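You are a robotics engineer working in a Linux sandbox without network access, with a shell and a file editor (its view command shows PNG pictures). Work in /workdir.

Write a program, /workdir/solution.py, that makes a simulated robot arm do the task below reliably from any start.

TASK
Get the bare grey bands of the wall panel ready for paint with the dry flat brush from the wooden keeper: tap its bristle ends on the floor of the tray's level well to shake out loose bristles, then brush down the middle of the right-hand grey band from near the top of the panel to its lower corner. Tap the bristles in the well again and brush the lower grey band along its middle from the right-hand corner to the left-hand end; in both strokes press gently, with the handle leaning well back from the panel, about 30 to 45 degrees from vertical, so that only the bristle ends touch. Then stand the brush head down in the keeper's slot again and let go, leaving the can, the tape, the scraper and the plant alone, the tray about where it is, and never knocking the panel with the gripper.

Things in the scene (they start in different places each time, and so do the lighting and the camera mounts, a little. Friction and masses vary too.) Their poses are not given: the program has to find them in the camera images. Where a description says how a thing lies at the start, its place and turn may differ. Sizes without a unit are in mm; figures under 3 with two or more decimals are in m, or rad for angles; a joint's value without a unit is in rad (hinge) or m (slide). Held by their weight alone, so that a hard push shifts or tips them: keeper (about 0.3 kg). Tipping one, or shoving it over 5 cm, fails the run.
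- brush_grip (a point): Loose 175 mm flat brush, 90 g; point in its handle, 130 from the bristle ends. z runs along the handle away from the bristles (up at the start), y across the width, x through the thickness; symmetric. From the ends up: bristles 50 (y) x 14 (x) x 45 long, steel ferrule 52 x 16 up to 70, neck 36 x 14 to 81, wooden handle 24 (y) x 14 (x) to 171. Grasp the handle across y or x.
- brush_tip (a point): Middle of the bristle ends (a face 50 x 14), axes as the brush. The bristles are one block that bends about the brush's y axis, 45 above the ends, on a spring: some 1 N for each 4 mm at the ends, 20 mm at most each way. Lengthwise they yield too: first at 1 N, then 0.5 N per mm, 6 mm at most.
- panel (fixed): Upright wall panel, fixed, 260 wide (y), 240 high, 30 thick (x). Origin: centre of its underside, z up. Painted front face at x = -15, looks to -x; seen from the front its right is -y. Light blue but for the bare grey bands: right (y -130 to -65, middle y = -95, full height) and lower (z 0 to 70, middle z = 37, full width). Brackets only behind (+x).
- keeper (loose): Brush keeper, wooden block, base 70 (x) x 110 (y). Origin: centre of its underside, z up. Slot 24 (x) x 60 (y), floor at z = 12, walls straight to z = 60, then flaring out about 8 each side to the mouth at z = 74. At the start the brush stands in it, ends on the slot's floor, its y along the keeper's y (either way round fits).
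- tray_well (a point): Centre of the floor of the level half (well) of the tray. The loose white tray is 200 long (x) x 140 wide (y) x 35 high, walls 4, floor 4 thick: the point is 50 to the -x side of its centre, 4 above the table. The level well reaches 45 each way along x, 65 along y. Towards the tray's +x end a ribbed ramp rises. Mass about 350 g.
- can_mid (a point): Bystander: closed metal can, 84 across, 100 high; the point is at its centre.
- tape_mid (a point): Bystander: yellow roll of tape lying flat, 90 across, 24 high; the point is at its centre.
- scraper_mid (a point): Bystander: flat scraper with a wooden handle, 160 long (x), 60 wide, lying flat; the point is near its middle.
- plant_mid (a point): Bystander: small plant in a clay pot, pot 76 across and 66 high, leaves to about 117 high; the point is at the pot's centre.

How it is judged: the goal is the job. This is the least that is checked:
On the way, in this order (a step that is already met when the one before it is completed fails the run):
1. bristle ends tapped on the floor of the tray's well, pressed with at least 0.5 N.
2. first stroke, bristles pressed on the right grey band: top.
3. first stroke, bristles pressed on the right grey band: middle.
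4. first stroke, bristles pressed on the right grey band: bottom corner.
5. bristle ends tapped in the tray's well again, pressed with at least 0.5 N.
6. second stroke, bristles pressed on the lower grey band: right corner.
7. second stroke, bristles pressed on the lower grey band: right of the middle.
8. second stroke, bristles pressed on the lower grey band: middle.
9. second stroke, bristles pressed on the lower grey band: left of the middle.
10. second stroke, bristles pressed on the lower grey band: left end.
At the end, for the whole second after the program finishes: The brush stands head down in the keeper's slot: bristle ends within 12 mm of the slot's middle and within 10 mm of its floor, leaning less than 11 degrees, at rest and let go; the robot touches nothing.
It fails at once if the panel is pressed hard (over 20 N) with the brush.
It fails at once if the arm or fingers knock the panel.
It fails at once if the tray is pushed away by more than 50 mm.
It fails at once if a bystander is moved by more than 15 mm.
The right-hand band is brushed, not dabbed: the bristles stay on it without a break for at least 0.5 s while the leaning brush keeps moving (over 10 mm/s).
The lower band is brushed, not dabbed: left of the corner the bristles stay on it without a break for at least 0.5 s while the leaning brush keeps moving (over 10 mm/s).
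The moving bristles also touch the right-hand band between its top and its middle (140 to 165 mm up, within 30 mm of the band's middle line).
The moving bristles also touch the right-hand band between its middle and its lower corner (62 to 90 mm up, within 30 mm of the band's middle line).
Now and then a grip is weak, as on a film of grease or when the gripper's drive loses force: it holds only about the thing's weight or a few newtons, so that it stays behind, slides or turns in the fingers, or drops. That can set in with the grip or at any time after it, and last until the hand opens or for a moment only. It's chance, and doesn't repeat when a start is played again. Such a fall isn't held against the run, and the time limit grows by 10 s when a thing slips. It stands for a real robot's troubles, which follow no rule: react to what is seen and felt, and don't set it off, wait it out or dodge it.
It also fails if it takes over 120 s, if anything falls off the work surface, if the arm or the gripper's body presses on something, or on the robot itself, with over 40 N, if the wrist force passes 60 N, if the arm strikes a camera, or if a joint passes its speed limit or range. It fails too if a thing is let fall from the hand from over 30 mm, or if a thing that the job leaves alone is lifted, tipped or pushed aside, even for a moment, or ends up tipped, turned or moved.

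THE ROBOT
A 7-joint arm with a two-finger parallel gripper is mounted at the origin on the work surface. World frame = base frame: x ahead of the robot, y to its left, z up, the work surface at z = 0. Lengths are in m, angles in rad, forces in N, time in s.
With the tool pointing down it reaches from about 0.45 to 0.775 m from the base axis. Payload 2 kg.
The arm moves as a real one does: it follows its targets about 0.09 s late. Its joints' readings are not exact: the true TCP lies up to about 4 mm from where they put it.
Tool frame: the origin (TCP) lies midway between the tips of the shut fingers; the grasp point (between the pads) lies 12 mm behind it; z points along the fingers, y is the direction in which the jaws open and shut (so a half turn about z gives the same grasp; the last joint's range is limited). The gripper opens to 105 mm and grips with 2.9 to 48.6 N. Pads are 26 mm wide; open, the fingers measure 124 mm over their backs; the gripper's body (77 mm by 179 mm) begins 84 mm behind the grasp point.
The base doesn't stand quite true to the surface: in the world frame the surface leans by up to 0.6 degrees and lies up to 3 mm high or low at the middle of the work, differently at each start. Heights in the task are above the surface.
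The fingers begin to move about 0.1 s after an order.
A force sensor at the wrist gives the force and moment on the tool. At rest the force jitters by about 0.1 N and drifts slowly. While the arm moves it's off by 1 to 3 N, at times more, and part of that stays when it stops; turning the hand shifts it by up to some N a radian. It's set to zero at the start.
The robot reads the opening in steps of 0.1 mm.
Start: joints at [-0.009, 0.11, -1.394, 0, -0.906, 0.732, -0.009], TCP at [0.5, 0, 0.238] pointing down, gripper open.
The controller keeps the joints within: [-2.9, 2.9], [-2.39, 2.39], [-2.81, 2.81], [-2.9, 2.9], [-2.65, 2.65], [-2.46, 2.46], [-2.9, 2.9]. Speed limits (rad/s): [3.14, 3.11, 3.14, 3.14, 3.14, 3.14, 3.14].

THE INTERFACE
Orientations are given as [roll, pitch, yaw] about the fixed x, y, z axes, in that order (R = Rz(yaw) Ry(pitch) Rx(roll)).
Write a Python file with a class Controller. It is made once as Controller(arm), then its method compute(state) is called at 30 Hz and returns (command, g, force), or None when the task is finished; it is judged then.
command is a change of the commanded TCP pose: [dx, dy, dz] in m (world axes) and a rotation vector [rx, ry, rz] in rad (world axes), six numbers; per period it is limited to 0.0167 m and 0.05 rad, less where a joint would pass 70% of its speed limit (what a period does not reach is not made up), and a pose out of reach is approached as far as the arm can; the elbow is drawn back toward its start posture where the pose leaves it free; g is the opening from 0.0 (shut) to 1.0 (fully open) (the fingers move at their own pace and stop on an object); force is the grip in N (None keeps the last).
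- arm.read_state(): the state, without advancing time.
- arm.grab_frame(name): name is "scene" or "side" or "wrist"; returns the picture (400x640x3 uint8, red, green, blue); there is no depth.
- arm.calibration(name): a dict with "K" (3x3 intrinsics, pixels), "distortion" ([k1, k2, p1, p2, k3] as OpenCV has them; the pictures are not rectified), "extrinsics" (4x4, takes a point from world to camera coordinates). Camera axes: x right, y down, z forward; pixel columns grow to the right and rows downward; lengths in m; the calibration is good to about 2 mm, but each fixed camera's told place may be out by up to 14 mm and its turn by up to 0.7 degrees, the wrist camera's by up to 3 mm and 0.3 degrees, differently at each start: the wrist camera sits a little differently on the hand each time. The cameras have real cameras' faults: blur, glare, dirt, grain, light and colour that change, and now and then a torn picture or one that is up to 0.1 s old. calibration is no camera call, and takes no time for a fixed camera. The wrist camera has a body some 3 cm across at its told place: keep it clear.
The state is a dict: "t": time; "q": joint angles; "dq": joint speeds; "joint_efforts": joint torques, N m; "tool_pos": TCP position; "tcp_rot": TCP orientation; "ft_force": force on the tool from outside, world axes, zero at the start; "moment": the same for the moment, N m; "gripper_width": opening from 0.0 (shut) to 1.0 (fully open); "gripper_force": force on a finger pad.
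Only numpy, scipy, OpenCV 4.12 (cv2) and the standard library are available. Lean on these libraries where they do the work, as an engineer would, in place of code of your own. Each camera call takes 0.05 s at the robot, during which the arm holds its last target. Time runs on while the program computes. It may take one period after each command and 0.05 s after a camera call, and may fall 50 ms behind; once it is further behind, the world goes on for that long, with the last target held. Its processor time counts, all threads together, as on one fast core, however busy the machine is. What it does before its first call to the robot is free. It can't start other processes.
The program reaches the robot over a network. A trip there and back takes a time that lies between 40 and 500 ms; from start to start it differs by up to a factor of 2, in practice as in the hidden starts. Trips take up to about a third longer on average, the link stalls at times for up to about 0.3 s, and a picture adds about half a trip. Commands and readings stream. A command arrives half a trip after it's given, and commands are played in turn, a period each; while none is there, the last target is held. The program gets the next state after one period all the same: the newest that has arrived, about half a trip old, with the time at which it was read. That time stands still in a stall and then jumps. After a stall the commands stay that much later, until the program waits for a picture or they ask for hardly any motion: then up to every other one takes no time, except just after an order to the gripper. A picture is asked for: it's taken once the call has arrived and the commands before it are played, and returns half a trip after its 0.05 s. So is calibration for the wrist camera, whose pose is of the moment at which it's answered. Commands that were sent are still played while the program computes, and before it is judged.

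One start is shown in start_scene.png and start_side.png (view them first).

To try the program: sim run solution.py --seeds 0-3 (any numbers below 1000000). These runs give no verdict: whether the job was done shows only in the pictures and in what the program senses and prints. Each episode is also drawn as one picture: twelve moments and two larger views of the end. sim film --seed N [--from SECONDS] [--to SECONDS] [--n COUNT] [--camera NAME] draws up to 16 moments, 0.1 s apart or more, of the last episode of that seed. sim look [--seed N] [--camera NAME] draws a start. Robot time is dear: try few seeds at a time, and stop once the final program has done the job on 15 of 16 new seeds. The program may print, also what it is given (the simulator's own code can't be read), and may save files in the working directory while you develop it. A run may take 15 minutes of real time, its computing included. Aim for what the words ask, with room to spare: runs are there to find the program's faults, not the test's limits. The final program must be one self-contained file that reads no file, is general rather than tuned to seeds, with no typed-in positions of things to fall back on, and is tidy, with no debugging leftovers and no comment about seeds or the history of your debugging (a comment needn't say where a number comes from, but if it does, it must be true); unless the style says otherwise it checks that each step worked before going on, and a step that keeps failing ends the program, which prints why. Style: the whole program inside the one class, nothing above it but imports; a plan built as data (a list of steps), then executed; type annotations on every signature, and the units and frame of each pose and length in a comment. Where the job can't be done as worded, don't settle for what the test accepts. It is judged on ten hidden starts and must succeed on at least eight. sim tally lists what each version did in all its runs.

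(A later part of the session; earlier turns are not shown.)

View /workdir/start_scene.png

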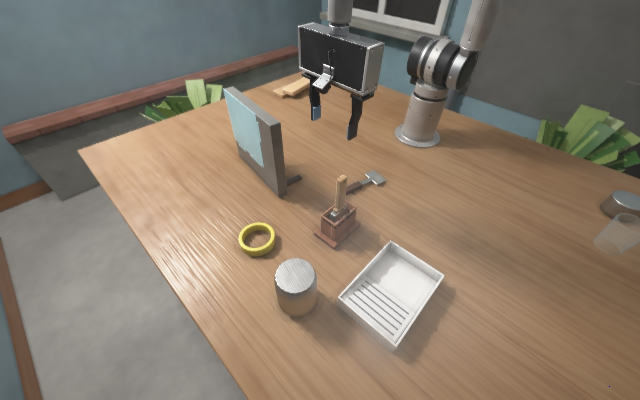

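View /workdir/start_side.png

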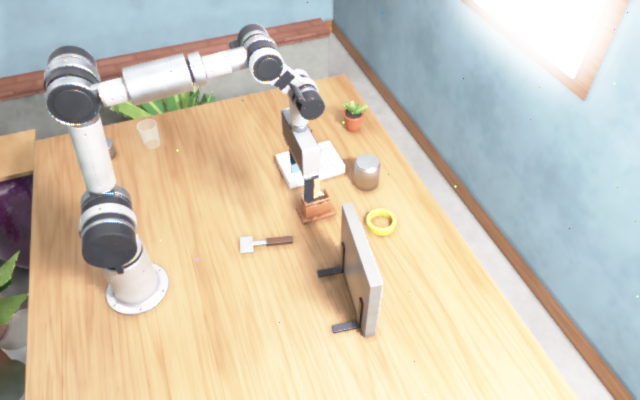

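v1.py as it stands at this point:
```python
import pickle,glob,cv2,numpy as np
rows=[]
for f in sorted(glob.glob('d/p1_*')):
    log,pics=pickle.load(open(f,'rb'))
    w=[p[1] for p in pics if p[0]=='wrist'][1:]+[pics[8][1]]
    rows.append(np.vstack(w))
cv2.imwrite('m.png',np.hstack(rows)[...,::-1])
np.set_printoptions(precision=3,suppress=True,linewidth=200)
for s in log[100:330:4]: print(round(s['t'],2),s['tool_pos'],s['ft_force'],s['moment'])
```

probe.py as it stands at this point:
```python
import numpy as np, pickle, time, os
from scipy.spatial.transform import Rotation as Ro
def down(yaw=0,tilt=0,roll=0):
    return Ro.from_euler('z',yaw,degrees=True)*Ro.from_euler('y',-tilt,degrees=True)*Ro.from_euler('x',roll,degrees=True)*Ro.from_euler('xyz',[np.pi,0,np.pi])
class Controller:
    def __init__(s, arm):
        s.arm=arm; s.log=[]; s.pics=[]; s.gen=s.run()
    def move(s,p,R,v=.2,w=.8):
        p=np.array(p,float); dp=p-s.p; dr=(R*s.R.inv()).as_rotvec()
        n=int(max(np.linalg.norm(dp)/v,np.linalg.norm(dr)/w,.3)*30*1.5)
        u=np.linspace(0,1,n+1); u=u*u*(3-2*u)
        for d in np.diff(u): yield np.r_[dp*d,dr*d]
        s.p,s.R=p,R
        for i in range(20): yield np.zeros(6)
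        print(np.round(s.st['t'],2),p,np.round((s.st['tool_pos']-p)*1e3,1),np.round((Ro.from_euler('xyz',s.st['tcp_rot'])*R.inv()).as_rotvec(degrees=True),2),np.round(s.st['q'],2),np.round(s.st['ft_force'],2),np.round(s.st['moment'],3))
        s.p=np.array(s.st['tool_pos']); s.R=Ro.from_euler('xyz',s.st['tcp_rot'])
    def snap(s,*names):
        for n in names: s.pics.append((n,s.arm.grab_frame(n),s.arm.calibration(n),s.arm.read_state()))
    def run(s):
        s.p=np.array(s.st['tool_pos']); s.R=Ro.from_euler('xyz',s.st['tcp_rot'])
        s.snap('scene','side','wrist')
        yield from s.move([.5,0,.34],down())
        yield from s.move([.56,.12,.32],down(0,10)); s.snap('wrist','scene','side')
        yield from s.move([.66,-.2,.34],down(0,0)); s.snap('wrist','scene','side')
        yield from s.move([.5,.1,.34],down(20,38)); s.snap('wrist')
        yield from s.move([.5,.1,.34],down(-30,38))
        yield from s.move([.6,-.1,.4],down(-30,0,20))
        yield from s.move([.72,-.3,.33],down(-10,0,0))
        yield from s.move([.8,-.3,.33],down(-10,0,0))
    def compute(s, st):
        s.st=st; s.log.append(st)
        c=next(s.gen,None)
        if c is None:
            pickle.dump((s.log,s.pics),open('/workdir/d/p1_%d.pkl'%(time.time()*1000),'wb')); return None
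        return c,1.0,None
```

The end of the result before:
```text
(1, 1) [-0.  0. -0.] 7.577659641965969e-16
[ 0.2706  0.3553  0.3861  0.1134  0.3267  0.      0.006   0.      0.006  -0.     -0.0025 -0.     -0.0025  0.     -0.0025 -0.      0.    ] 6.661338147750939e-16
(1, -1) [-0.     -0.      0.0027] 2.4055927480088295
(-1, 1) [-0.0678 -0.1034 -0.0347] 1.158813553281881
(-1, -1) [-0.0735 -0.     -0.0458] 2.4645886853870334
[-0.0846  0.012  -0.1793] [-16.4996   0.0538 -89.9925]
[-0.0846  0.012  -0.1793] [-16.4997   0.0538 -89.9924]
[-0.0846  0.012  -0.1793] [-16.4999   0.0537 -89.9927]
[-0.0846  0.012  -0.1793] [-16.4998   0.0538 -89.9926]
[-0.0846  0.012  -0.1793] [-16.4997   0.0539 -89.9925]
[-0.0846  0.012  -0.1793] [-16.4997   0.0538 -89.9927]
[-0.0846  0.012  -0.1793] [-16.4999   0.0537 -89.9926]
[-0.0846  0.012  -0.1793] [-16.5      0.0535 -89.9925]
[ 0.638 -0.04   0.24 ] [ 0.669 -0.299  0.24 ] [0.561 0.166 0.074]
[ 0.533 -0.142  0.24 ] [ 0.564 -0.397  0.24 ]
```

```bash
cd /workdir; python3 - <<'E'
s=open('probe.py').read()
a=s.index("        s.snap('scene','side','wrist')"); b=s.index("    def compute")
s=s[:a]+'''        yield from s.move([.5,0,.31],down(),.3)
        yield from s.move([.52,-.17,.36],down(0,3),.3); s.snap('wrist')
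        yield from s.move([.52,.2,.31],down(0,3),.35); s.snap('wrist','scene','side')
'''+s[b:]
s=s.replace('p1_','p2_').replace('range(20)','range(12)').replace("        print(np","        0 and print(np")
open('probe.py','w').write(s)
E
sim run probe.py --seeds 2-11 | grep -v picture
cat > v1.py <<'E'
import pickle,glob,cv2,numpy as np
rows=[]
for f in sorted(glob.glob('d/p2_*')):
    log,pics=pickle.load(open(f,'rb'))
    rows.append(np.hstack([p[1] for p in pics[:3]]))
cv2.imwrite('m.png',np.vstack(rows[:5])[...,::-1]);cv2.imwrite('m2.png',np.vstack(rows[5:])[...,::-1])
E
python3 v1.py
```

View /workdir/m.png

View /workdir/m2.png

```text
seed 2: ran (7.42 s)
  peaks (forces smoothed over 0.04 s; joint_speed as a share of its limit): {'wrist_N': 1.48, 'joint_speed': 0.22}
seed 3: ran (7.65 s)
  peaks (forces smoothed over 0.04 s; joint_speed as a share of its limit): {'wrist_N': 1.47, 'joint_speed': 0.22}
seed 4: ran (7.1 s)
  peaks (forces smoothed over 0.04 s; joint_speed as a share of its limit): {'wrist_N': 1.83, 'joint_speed': 0.22}
seed 5: ran (8.2 s)
  peaks (forces smoothed over 0.04 s; joint_speed as a share of its limit): {'wrist_N': 1.87, 'joint_speed': 0.22}
seed 6: ran (8.08 s)
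  peaks (forces smoothed over 0.04 s; joint_speed as a share of its limit): {'wrist_N': 1.61, 'joint_speed': 0.22}
seed 7: ran (6.99 s)
  peaks (forces smoothed over 0.04 s; joint_speed as a share of its limit): {'wrist_N': 2.06, 'joint_speed': 0.22}
seed 8: ran (7.93 s)
  peaks (forces smoothed over 0.04 s; joint_speed as a share of its limit): {'wrist_N': 1.47, 'joint_speed': 0.22}
seed 9: ran (8.1 s)
  peaks (forces smoothed over 0.04 s; joint_speed as a share of its limit): {'wrist_N': 1.41, 'joint_speed': 0.22}
seed 10: ran (7.57 s)
  peaks (forces smoothed over 0.04 s; joint_speed as a share of its limit): {'wrist_N': 1.4, 'joint_speed': 0.22}
seed 11: ran (7.17 s)
  peaks (forces smoothed over 0.04 s; joint_speed as a share of its limit): {'wrist_N': 2.41, 'joint_speed': 0.22}
10 run
```

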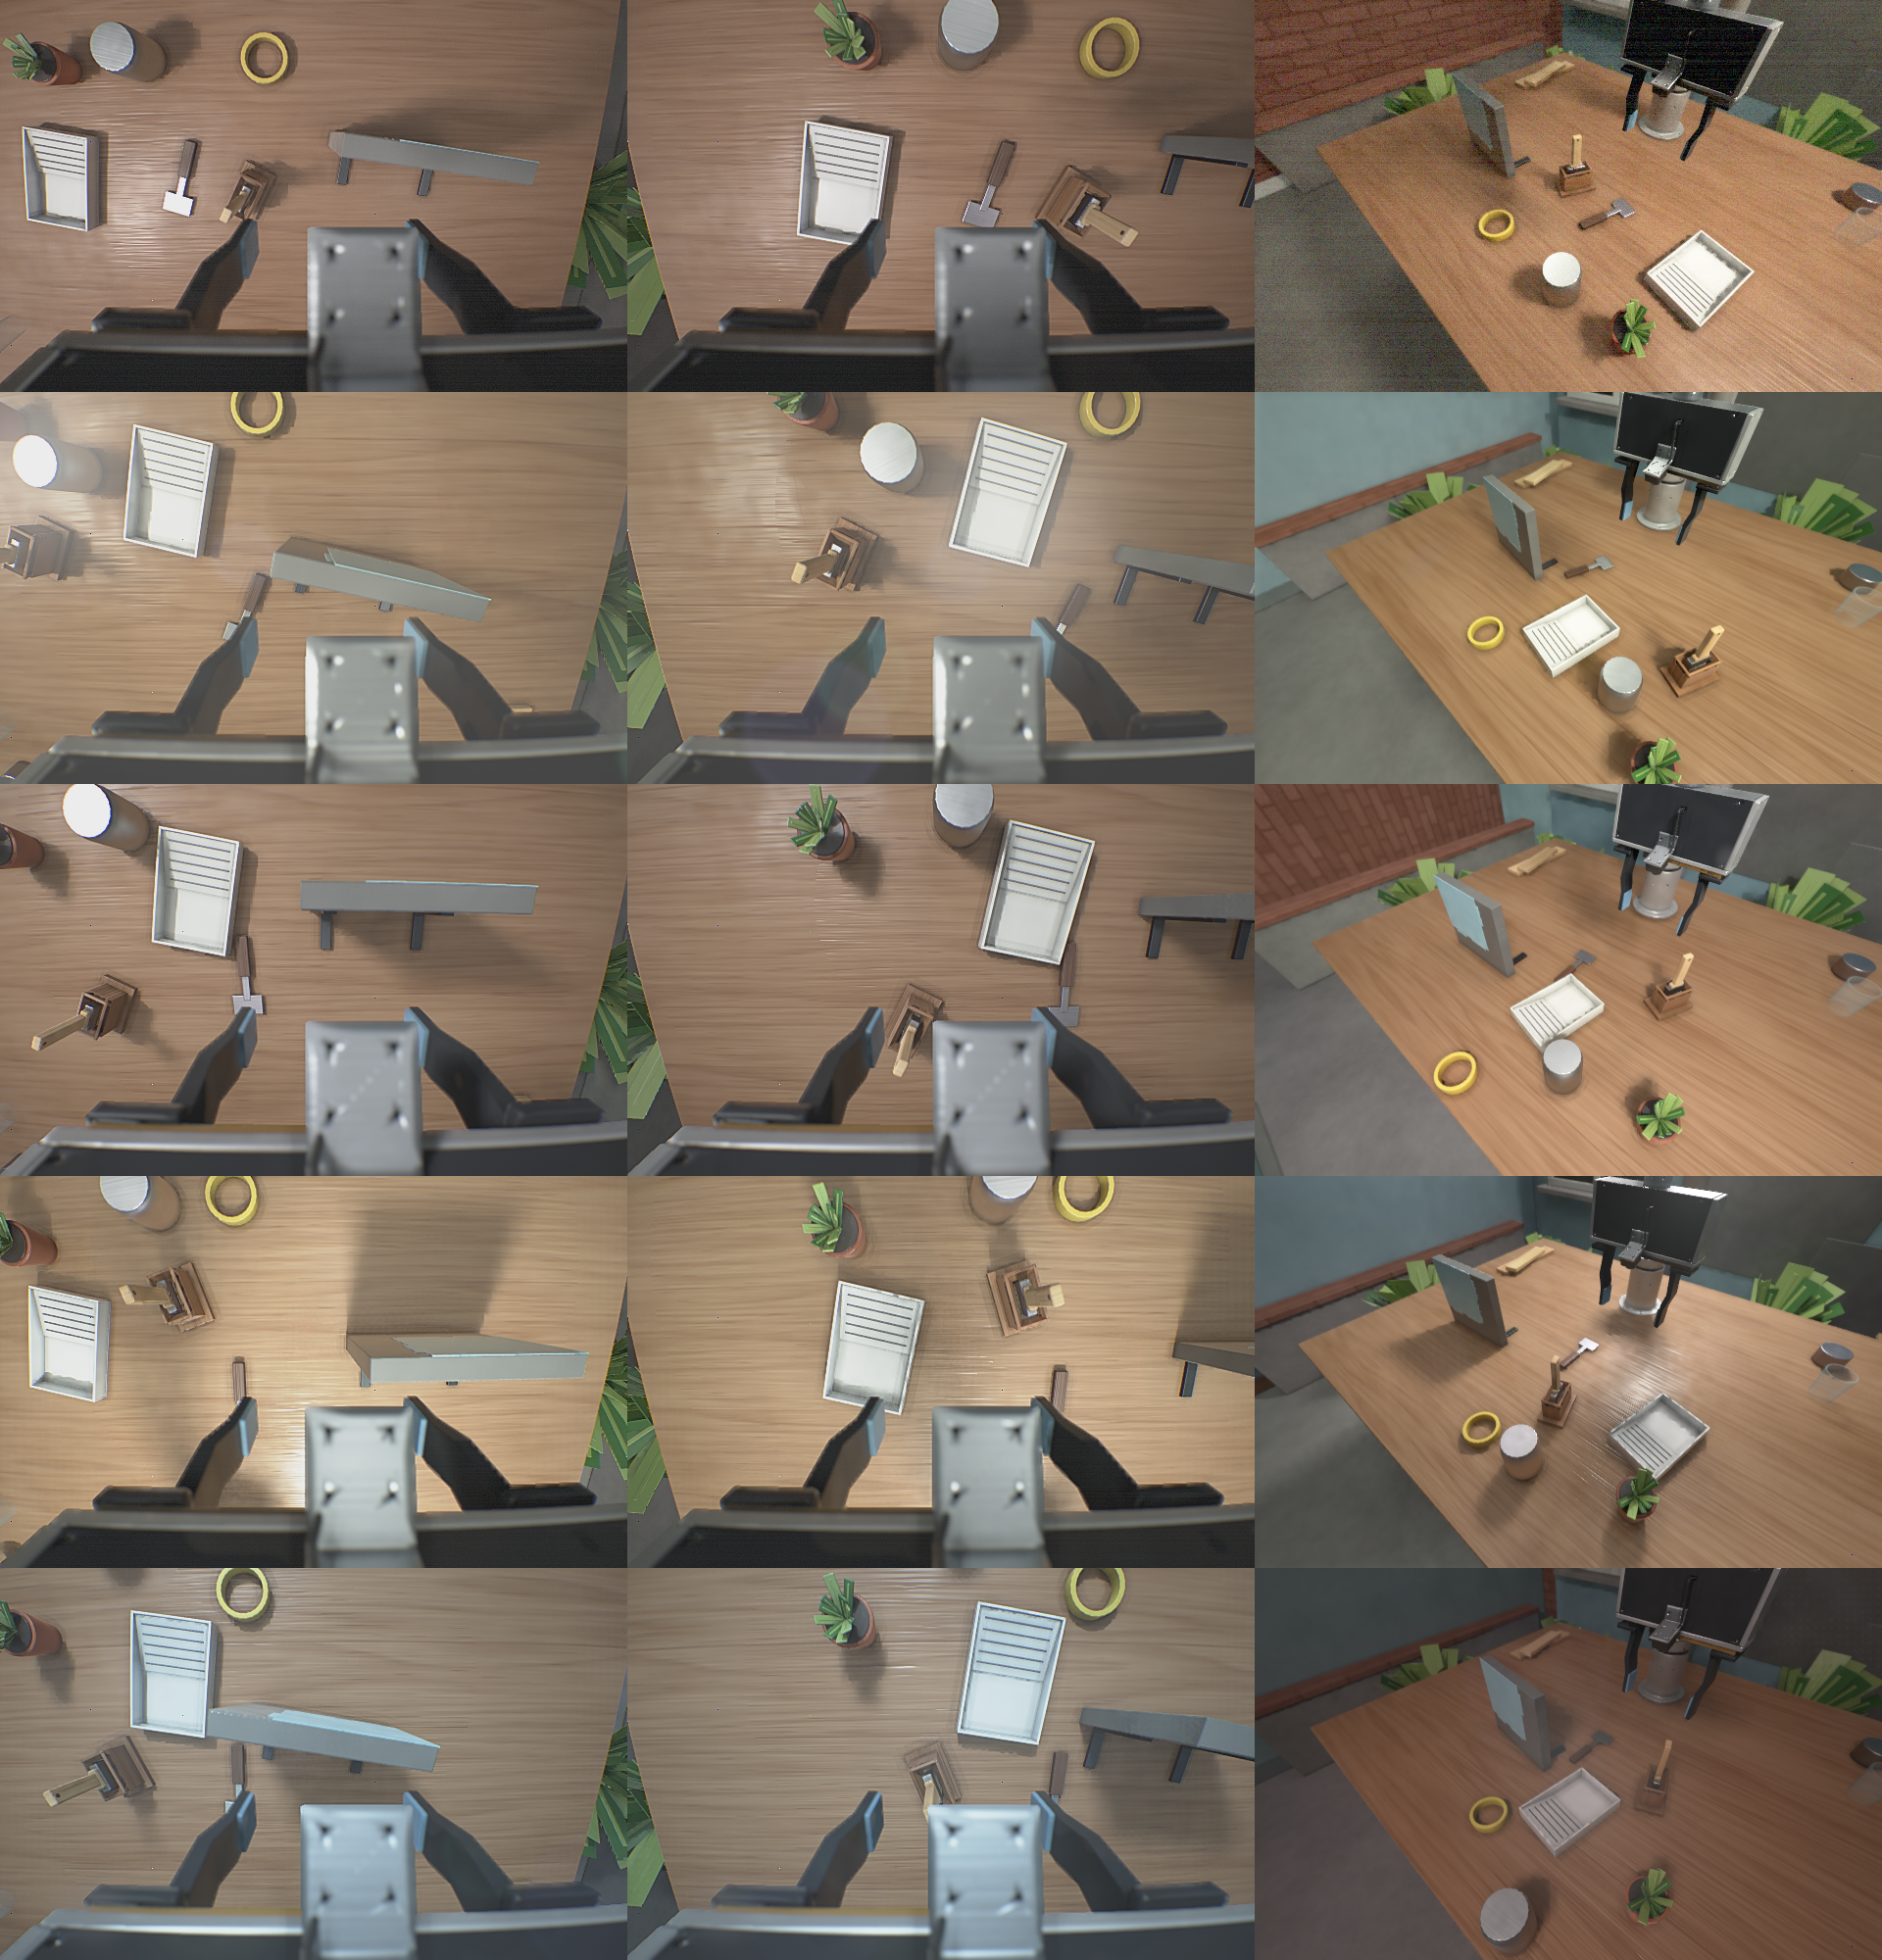

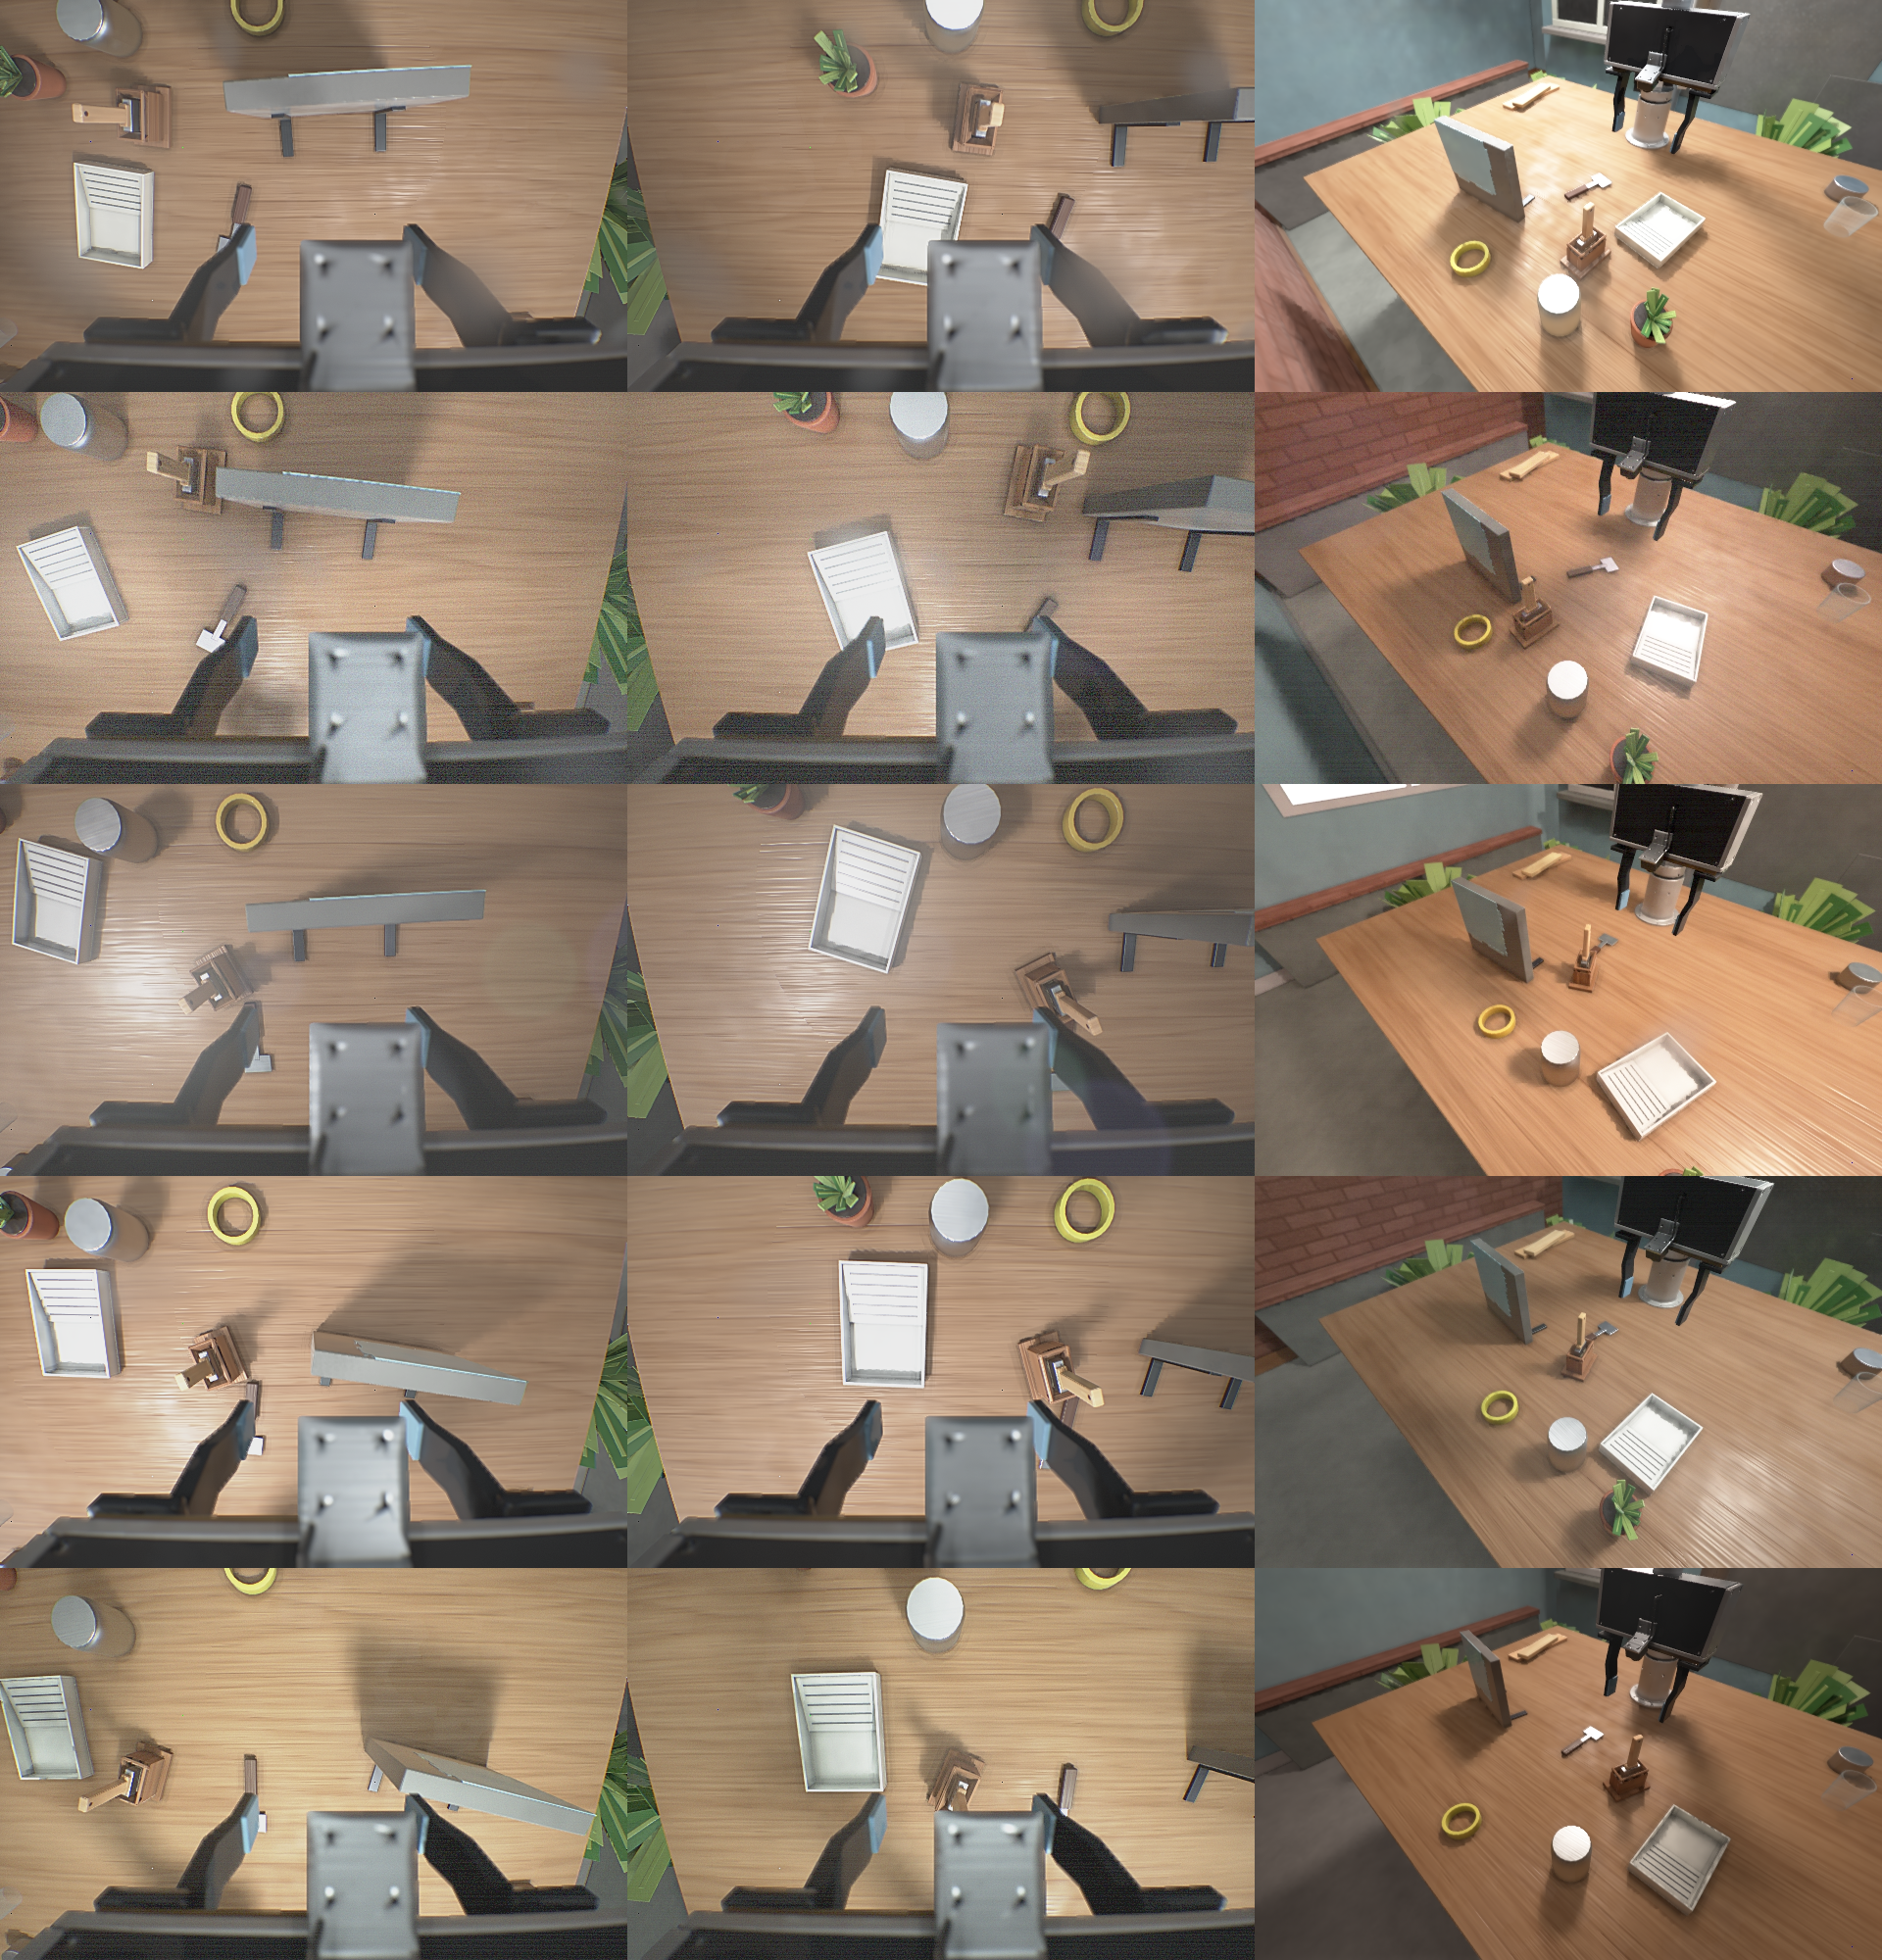

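```bash
cd /workdir; cat > v1.py <<'E'
import pickle,glob,cv2,numpy as np
F=sorted(glob.glob('d/p2_*'))
def crop(i,k,u,v,r=55):
    im=pickle.load(open(F[i],'rb'))[1][k][1]
    return cv2.resize(cv2.getRectSubPix(im,(2*r,2*r),(u,v)),(550,550),interpolation=cv2.INTER_CUBIC)
a=[crop(5,1,360,120),crop(5,0,125,118),crop(5,2,340,245),crop(3,1,405,125),crop(1,2,450,275),crop(8,1,440,195)]
cv2.imwrite('m.png',np.vstack([np.hstack(a[:3]),np.hstack(a[3:])])[...,::-1])
E
python3 v1.py
```

View /workdir/m.png

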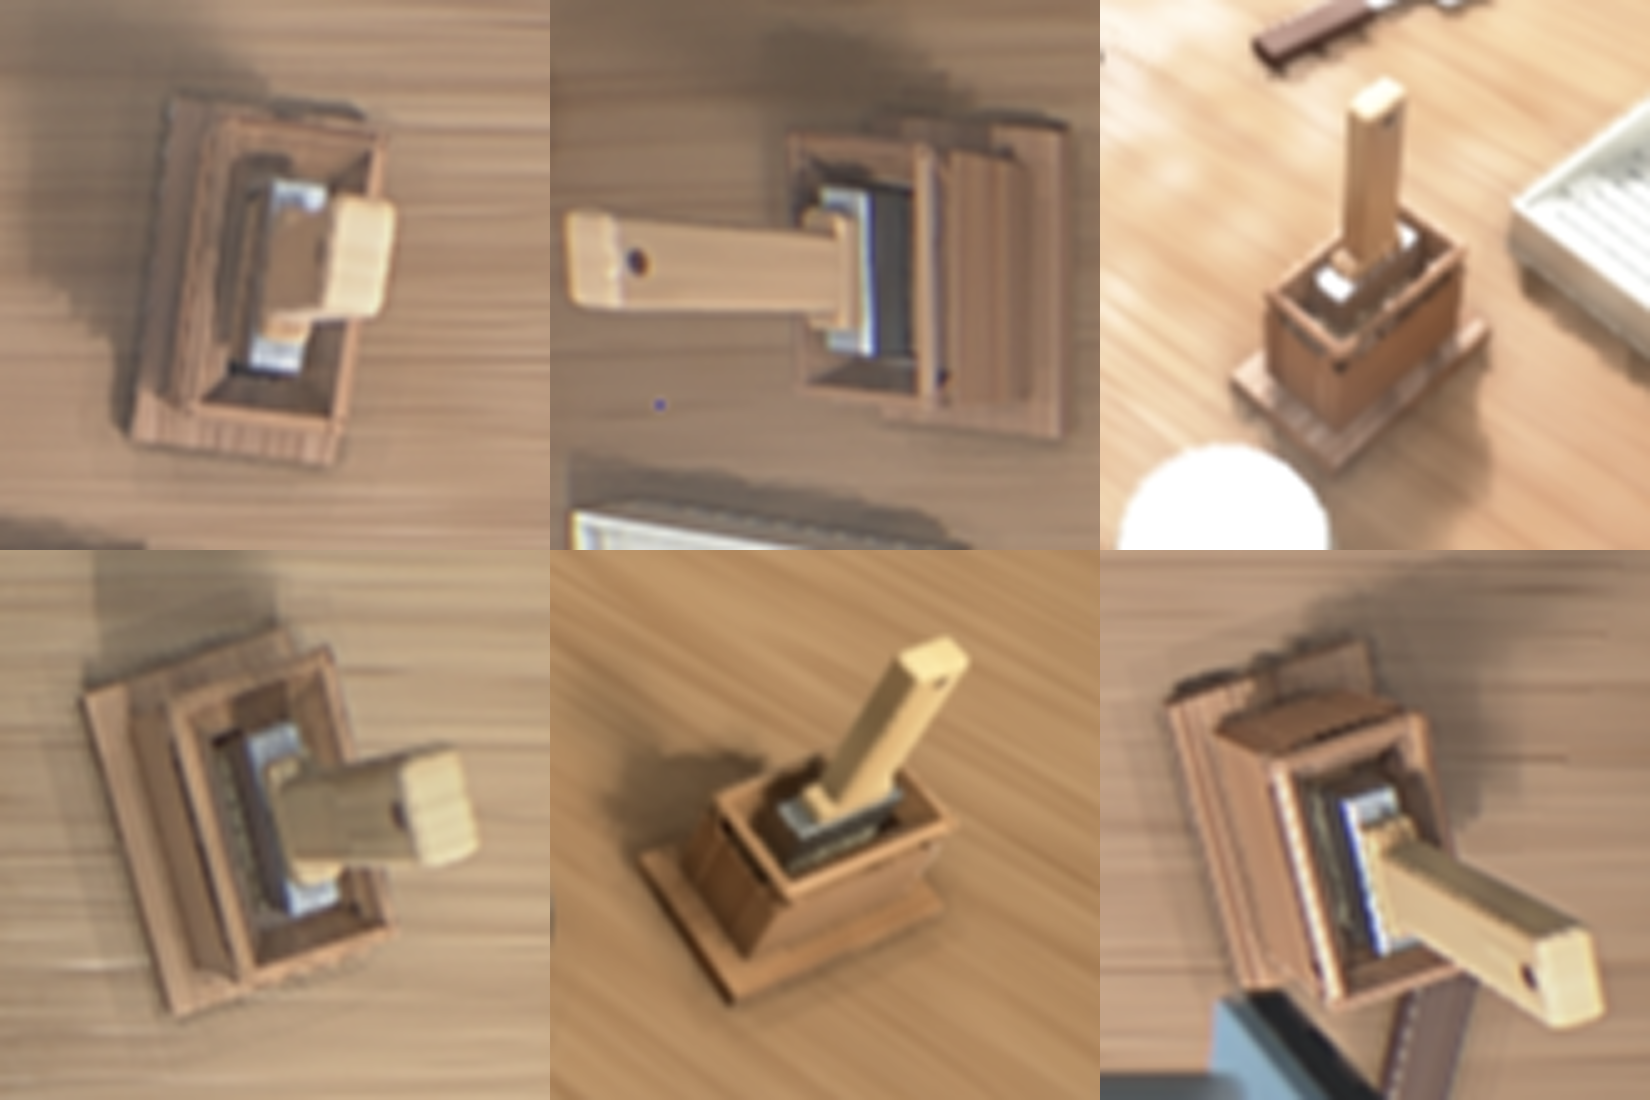

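```bash
cd /workdir; python3 -c "import scipy,numpy;print(scipy.__version__,numpy.__version__)"; cat > vis.py <<'E'
import numpy as np, cv2, itertools, time
from scipy.spatial.transform import Rotation as Ro
from scipy.optimize import differential_evolution
cv2.setNumThreads(1)
BINS=12
def B(*rows): # (cx, sx, sy, z0, z1) mm
    return np.array([[[cx-sx/2,-sy/2,z0],[cx+sx/2,sy/2,z1]] for cx,sx,sy,z0,z1 in rows])/1e3
BRUSH=B((0,14,50,0,45),(0,16,52,45,70),(0,14,36,70,81),(0,14,24,81,172))
KEEPER=B((0,70,110,0,12),(0,47,83,12,74))
PANEL=B((0,30,260,0,240))
TRAY=B((0,200,140,0,35))
def edges(boxes,step):
    P=[];D=[]
    for lo,hi in boxes:
        for a in range(3):
            b,c=(a+1)%3,(a+2)%3
            n=max(1,round((hi[a]-lo[a])/step))
            for u,v in itertools.product((lo[b],hi[b]),(lo[c],hi[c])):
                p=np.zeros((n,3));p[:,a]=lo[a]+(np.arange(n)+.5)/n*(hi[a]-lo[a]);p[:,b]=u;p[:,c]=v
                P.append(p);D.append(np.tile(np.eye(3)[a],(n,1)))
    return np.c_[np.vstack(P),np.vstack(D)]
def hidden(P,eye,boxes):
    d=eye-P; d=np.where(np.abs(d)<1e-9,1e-9,d)
    t=(np.stack([boxes[:,0]+4e-4,boxes[:,1]-4e-4])[:,:,None]-P)/d
    a,b=t.min(0).max(-1),t.max(0).min(-1)
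    return ((a<b)&(b>0)&(a<1)).any(0)
MASK=[[(0,400),(0,345),(75,345),(80,318),(170,312),(190,262),(240,218),(275,222),(275,290),(235,335),(295,335),(295,226),(405,226),(410,216),(440,218),(505,275),(535,310),(625,314),(640,340),(640,400)]]
def view(name,im,c):
    im=cv2.undistort(im,c['K'],c['distortion'])
    L=np.log(cv2.GaussianBlur(im.astype(np.float32),(0,0),.8)+25)
    ch=cv2.transform(L,np.array([[.33,.34,.33],[1.2,-1.2,0],[.5,.5,-1]],np.float32))
    gx,gy=cv2.Sobel(ch,-1,1,0,scale=1/8),cv2.Sobel(ch,-1,0,1,scale=1/8)
    s=np.ones((1,3),np.float32)
    xx,yy,xy=[cv2.GaussianBlur(cv2.transform(a,s),(0,0),.7) for a in (gx*gx,gy*gy,gx*gy)]
    tau=max(.015,1.5*float(np.sqrt(np.median((xx+yy)[::4,::4]))))
    ang=np.arange(BINS)*np.pi/BINS
    across=np.stack([np.sqrt(np.maximum(xx*float(np.sin(a)**2)+yy*float(np.cos(a)**2)-xy*float(np.sin(2*a)),0)) for a in ang])
    r=np.maximum(across-1.3*np.roll(across,BINS//2,0),0); r=r/(r+tau)
    m=np.zeros(im.shape[:2],np.uint8)
    if name=='wrist': cv2.fillPoly(m,np.array(MASK),1)
    m[:2]=m[-2:]=m[:,:2]=m[:,-2:]=1
    maps={}
    for k in (0,1,2):
        if k==0: a=r
        else: a=np.stack([cv2.GaussianBlur(cv2.dilate(x,np.ones((2*k+1,2*k+1))),(0,0),.6*k) for x in r])
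        a=a-np.stack([cv2.blur(x,(31,31)) for x in a])*.7
        a[:,m>0]=0; maps[k]=a
    return dict(name=name,im=im,K=c['K'],T=c['extrinsics'],maps=maps,tau=tau)
def support(v,E,poses,k):
    M=((v['K']@v['T'][:3])@poses).astype(np.float32); E=E.astype(np.float32)
    p=(M[:,:,:3].reshape(-1,3)@E[:,:3].T).reshape(len(M),3,-1)+M[:,:,3:]; d=(M[:,:,:3].reshape(-1,3)@E[:,3:].T).reshape(len(M),3,-1)
    z=np.maximum(p[:,2],1e-3);u,w=p[:,0]/z,p[:,1]/z
    b=np.rint(np.arctan2(d[:,1]-w*d[:,2],d[:,0]-u*d[:,2])*np.float32(BINS/np.pi))%BINS
    A=v['maps'][k];h,wd=A.shape[1:]
    return cv2.remap(A.reshape(-1,wd),np.clip(u,0,wd-1),np.clip(w,0,h-1)+b*h,cv2.INTER_LINEAR)
def planar(x):
    x=np.atleast_2d(x);T=np.tile(np.eye(4),(len(x),1,1));T[:,:3,3]=x[:,:3];T[:,:3,:3]=Ro.from_rotvec(x[:,3:4]*[0,0,1]).as_matrix();return T
def visible(v,E,boxes,T):
    eye=np.linalg.inv(v['T']@T)[:3,3]; return E[~hidden(E[:,:3],eye,boxes)]
def refine(views,E,boxes,x0,span,k,it=25):
    vis=[visible(v,E,boxes,planar(x0)[0]) for v in views]
    def f(X):
        T=planar(X.T);return -sum(support(v,e,T,k).mean(1) for v,e in zip(views,vis))/len(views)
    r=differential_evolution(f,np.c_[x0-span,x0+span],x0=x0,vectorized=True,updating='deferred',polish=False,popsize=12,maxiter=it,seed=0,tol=1e-4)
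    return r.x,-r.fun
def search(views,E,boxes,Ec,yaws,step,xr=(.35,.85),yr=(-.45,.5)):
    xs,ys=np.arange(*xr,step),np.arange(*yr,step)
    G=np.stack(np.meshgrid(xs,ys,[0],yaws,indexing='ij'),-1).reshape(-1,4)
    T=planar(G)
    S=np.concatenate([sum(support(v,Ec,T[i:i+2000],2).mean(1) for v in views) for i in range(0,len(T),2000)])
    out=[]
    for j in range(4):
        i=S.argmax();x=G[i];s0=S[i]/len(views)
        S[np.hypot(*(G[:,:2]-x[:2]).T)<.02]=-9
        x,s=refine(views,E,boxes,x,np.array([.012,.012,.006,.15]),1,12);out.append((s,s0,x))
    out.sort(key=lambda a:-a[0])
    x,s=refine(views,E,boxes,out[0][2],np.array([.004,.004,.008,.06]),0)
    return x,s,[(round(float(a[0]),2),round(float(a[1]),2)) for a in out]
def draw(v,E,boxes,T,im,col=(255,0,0),sc=1):
    e=visible(v,E,boxes,T);p=(v['K']@v['T'][:3]@T@np.c_[e[:,:3],np.ones(len(e))].T);p=(p[:2]/p[2]).T
    for a in p: cv2.circle(im,(int((a[0]+.5)*sc),int((a[1]+.5)*sc)),1,col,-1)
if __name__=='__main__':
    import pickle,glob
    np.set_printoptions(precision=4,suppress=True,linewidth=200)
    rows=[]
    KB=np.vstack([KEEPER,BRUSH[1:]+[0,0,.012]])
    for f in sorted(glob.glob('d/p2_*'))+sorted(glob.glob('d/p1_*')):
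        pics=pickle.load(open(f,'rb'))[1]; t=time.process_time()
        if 'p1_' in f: pics=[pics[2],pics[3]]
        V=[view(*p[:3]) for p in pics[:2]]; print(f,time.process_time()-t,[v['tau'] for v in V])
        ims=[v['im'].copy() for v in V]
        for n,bx,st,yaws,step in (('panel',PANEL,.02,np.radians(np.arange(-40,41,4)),.008),('tray',TRAY,.02,np.radians(np.arange(-90,90,6)),.008),('keeper',KB,.012,np.radians(np.arange(-90,90,12)),.006)):
            t=time.process_time()
            E=edges(bx,st); Ec=edges(bx,st*2.2); Ec=Ec[(Ec[:,2]>.005)]
            if n!='keeper': Ec=Ec[Ec[:,2]>=bx[0,1,2]-1e-6]
            else: Ec=Ec[~hidden(Ec[:,:3],np.array([0,0,9.]),bx)]
            x,s,o=search(V,E,bx,Ec,yaws,step); print('  ',n,len(Ec),x,round(s,2),o,round(time.process_time()-t,2))
            for v,im in zip(V,ims): draw(v,E,bx,planar(x)[0],im)
        rows.append(np.hstack([i[:280] for i in ims]))
    cv2.imwrite('m.png',np.vstack(rows[:6])[...,::-1]);cv2.imwrite('m2.png',np.vstack(rows[6:])[...,::-1])
E
OMP_NUM_THREADS=1 python3 vis.py
```

```text
1.16.1 2.3.5
d/p2_1799216195884.pkl 3.247010931 [0.022946967277675867, 0.022994086146354675]
   panel 14 [ 0.5632 -0.3233 -0.0067 -0.132 ] 0.4 [(0.38, 0.25), (0.24, 0.2), (0.21, 0.2), (0.17, 0.2)] 0.6
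   tray 16 [ 0.5023  0.3857 -0.001  -0.1677] 0.47 [(0.44, 0.42), (0.39, 0.34), (0.29, 0.28), (0.23, 0.29)] 0.66
   keeper 84 [ 0.4718 -0.0226 -0.0049  1.0875] 0.3 [(0.33, 0.28), (0.26, 0.2), (0.26, 0.2), (0.2, 0.18)] 1.73
d/p2_1799216196212.pkl 1.1547548079999999 [0.015, 0.015017927158623934]
   panel 14 [ 0.5173 -0.2378 -0.0047 -0.2111] 0.42 [(0.4, 0.23), (0.17, 0.21), (0.15, 0.2), (0.14, 0.2)] 0.45
   tray 16 [ 0.6387  0.1071  0.0012 -0.2472] 0.58 [(0.54, 0.49), (0.38, 0.3), (0.34, 0.31), (0.32, 0.33)] 1.06
   keeper 84 [0.5409 0.3786 0.0012 1.1047] 0.26 [(0.29, 0.23), (0.2, 0.18), (0.19, 0.18), (0.15, 0.19)] 1.92
d/p2_1799216196369.pkl 0.6232322849999985 [0.018607102800160646, 0.018685026559978724]
   panel 14 [ 0.6115 -0.276  -0.0037 -0.0089] 0.43 [(0.41, 0.24), (0.33, 0.2), (0.2, 0.19), (0.12, 0.21)] 0.63
   tray 16 [ 0.6268  0.0576  0.0024 -0.1892] 0.57 [(0.53, 0.48), (0.42, 0.36), (0.32, 0.33), (0.25, 0.28)] 0.96
   keeper 84 [ 0.409   0.265  -0.0019  1.1219] 0.38 [(0.37, 0.27), (0.3, 0.2), (0.22, 0.19), (0.2, 0.18)] 2.06
d/p2_1799216196487.pkl 0.49915602699999795 [0.021658073645085096, 0.021206180099397898]
   panel 14 [ 0.5252 -0.3543  0.0002  0.0241] 0.32 [(0.31, 0.26), (0.24, 0.21), (0.17, 0.19), (0.15, 0.21)] 0.62
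   tray 16 [ 0.5235  0.3306  0.0021 -0.2155] 0.58 [(0.54, 0.48), (0.36, 0.36), (0.36, 0.35), (0.31, 0.33)] 0.61
   keeper 84 [ 0.6091  0.0853 -0.0025 -1.2487] 0.39 [(0.42, 0.31), (0.24, 0.2), (0.23, 0.21), (0.17, 0.2)] 1.84
d/p2_1799216217017.pkl 0.25292490900000075 [0.018025038298219442, 0.0192771521396935]
   panel 14 [ 0.547  -0.1687  0.0023 -0.1599] 0.46 [(0.43, 0.25), (0.34, 0.26), (0.25, 0.28), (0.18, 0.28)] 0.42
   tray 16 [ 0.6293  0.1012  0.0057 -0.1551] 0.56 [(0.53, 0.5), (0.39, 0.39), (0.33, 0.34), (0.32, 0.32)] 0.69
   keeper 84 [ 0.4559  0.2252  0.0017 -1.1762] 0.31 [(0.32, 0.27), (0.19, 0.18), (0.18, 0.19), (0.15, 0.19)] 1.86
d/p2_1799216217476.pkl 0.22984345300000086 [0.017595729790627956, 0.017169585451483727]
   panel 14 [ 0.6293 -0.1276  0.0037  0.0455] 0.23 [(0.23, 0.22), (0.19, 0.22), (0.19, 0.21), (0.15, 0.23)] 0.42
   tray 16 [ 0.4237  0.2519  0.0013 -0.1468] 0.44 [(0.41, 0.35), (0.3, 0.25), (0.29, 0.27), (0.22, 0.28)] 0.63
   keeper 84 [ 0.6149  0.1521 -0.0023 -1.6844] 0.37 [(0.4, 0.36), (0.21, 0.19), (0.19, 0.21), (0.17, 0.18)] 1.74
d/p2_1799216219970.pkl 0.2485007440000011 [0.03488834481686354, 0.03469696082174778]
   panel 14 [ 0.6202 -0.1859  0.0038 -0.0955] 0.35 [(0.35, 0.22), (0.24, 0.17), (0.22, 0.17), (0.16, 0.18)] 0.43
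   tray 16 [0.4733 0.328  0.0045 0.249 ] 0.44 [(0.44, 0.39), (0.3, 0.26), (0.24, 0.25), (0.2, 0.24)] 1.16
   keeper 84 [0.6659 0.0427 0.0024 1.4097] 0.29 [(0.33, 0.26), (0.14, 0.17), (0.13, 0.14), (0.1, 0.14)] 1.75
d/p2_1799216220319.pkl 3.0264343490000023 [0.01732810540124774, 0.018116898369044065]
   panel 14 [ 0.5953 -0.2169  0.0007  0.0662] 0.44 [(0.42, 0.25), (0.24, 0.23), (0.21, 0.25), (0.21, 0.22)] 0.44
   tray 16 [ 0.6167  0.3436 -0.0033 -0.3009] 0.48 [(0.45, 0.4), (0.3, 0.26), (0.3, 0.27), (0.28, 0.29)] 1.6
   keeper 84 [ 0.4674  0.0219 -0.0011 -1.1031] 0.3 [(0.33, 0.26), (0.22, 0.19), (0.21, 0.17), (0.16, 0.19)] 1.48
d/p2_1799216228600.pkl 0.2495137459999981 [0.01897972309961915, 0.018319526687264442]
   panel 14 [ 0.5116 -0.2859 -0.0039 -0.1422] 0.4 [(0.39, 0.23), (0.27, 0.19), (0.14, 0.24), (0.13, 0.22)] 0.47
   tray 16 [ 0.5632  0.309   0.0042 -0.0372] 0.59 [(0.54, 0.48), (0.39, 0.35), (0.38, 0.33), (0.3, 0.32)] 0.61
   keeper 84 [ 0.4931  0.024  -0.0007 -1.2281] 0.41 [(0.43, 0.33), (0.21, 0.19), (0.2, 0.2), (0.18, 0.2)] 1.75
d/p2_1799216229876.pkl 0.2891212879999969 [0.025349576957523823, 0.024375664070248604]
   panel 14 [ 0.4697 -0.3939 -0.0012 -0.2383] 0.3 [(0.29, 0.22), (0.19, 0.18), (0.13, 0.19), (0.12, 0.18)] 0.43
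   tray 16 [ 0.5372  0.3879 -0.009   0.0324] 0.48 [(0.44, 0.38), (0.3, 0.24), (0.25, 0.23), (0.24, 0.24)] 0.67
   keeper 84 [ 0.4449  0.1845 -0.0087  1.1825] 0.26 [(0.28, 0.21), (0.2, 0.16), (0.16, 0.16), (0.14, 0.15)] 1.83
d/p1_1799216030493.pkl 0.32770991699999996 [0.02090722694993019, 0.021184243261814117]
   panel 14 [ 0.6293 -0.0649 -0.0067  0.0739] 0.25 [(0.25, 0.23), (0.25, 0.24), (0.21, 0.24), (0.17, 0.21)] 0.44
   tray 16 [0.5105 0.329  0.0107 0.288 ] 0.38 [(0.35, 0.31), (0.22, 0.21), (0.22, 0.22), (0.2, 0.2)] 0.72
   keeper 84 [0.55   0.1692 0.0068 1.4111] 0.32 [(0.35, 0.26), (0.18, 0.2), (0.17, 0.18), (0.17, 0.18)] 2.05
d/p1_1799216031908.pkl 0.25955688800000587 [0.02230280125513673, 0.021471996791660786]
   panel 14 [ 0.5609  0.0075  0.0001 -0.2974] 0.19 [(0.2, 0.19), (0.19, 0.19), (0.18, 0.2), (0.18, 0.2)] 0.51
   tray 16 [ 0.5408  0.2235  0.0051 -0.0537] 0.47 [(0.43, 0.4), (0.33, 0.3), (0.27, 0.29), (0.24, 0.28)] 0.72
   keeper 84 [ 0.5671  0.0155 -0.001  -1.6657] 0.37 [(0.4, 0.29), (0.27, 0.2), (0.27, 0.2), (0.23, 0.21)] 1.88
```

View /workdir/m.png

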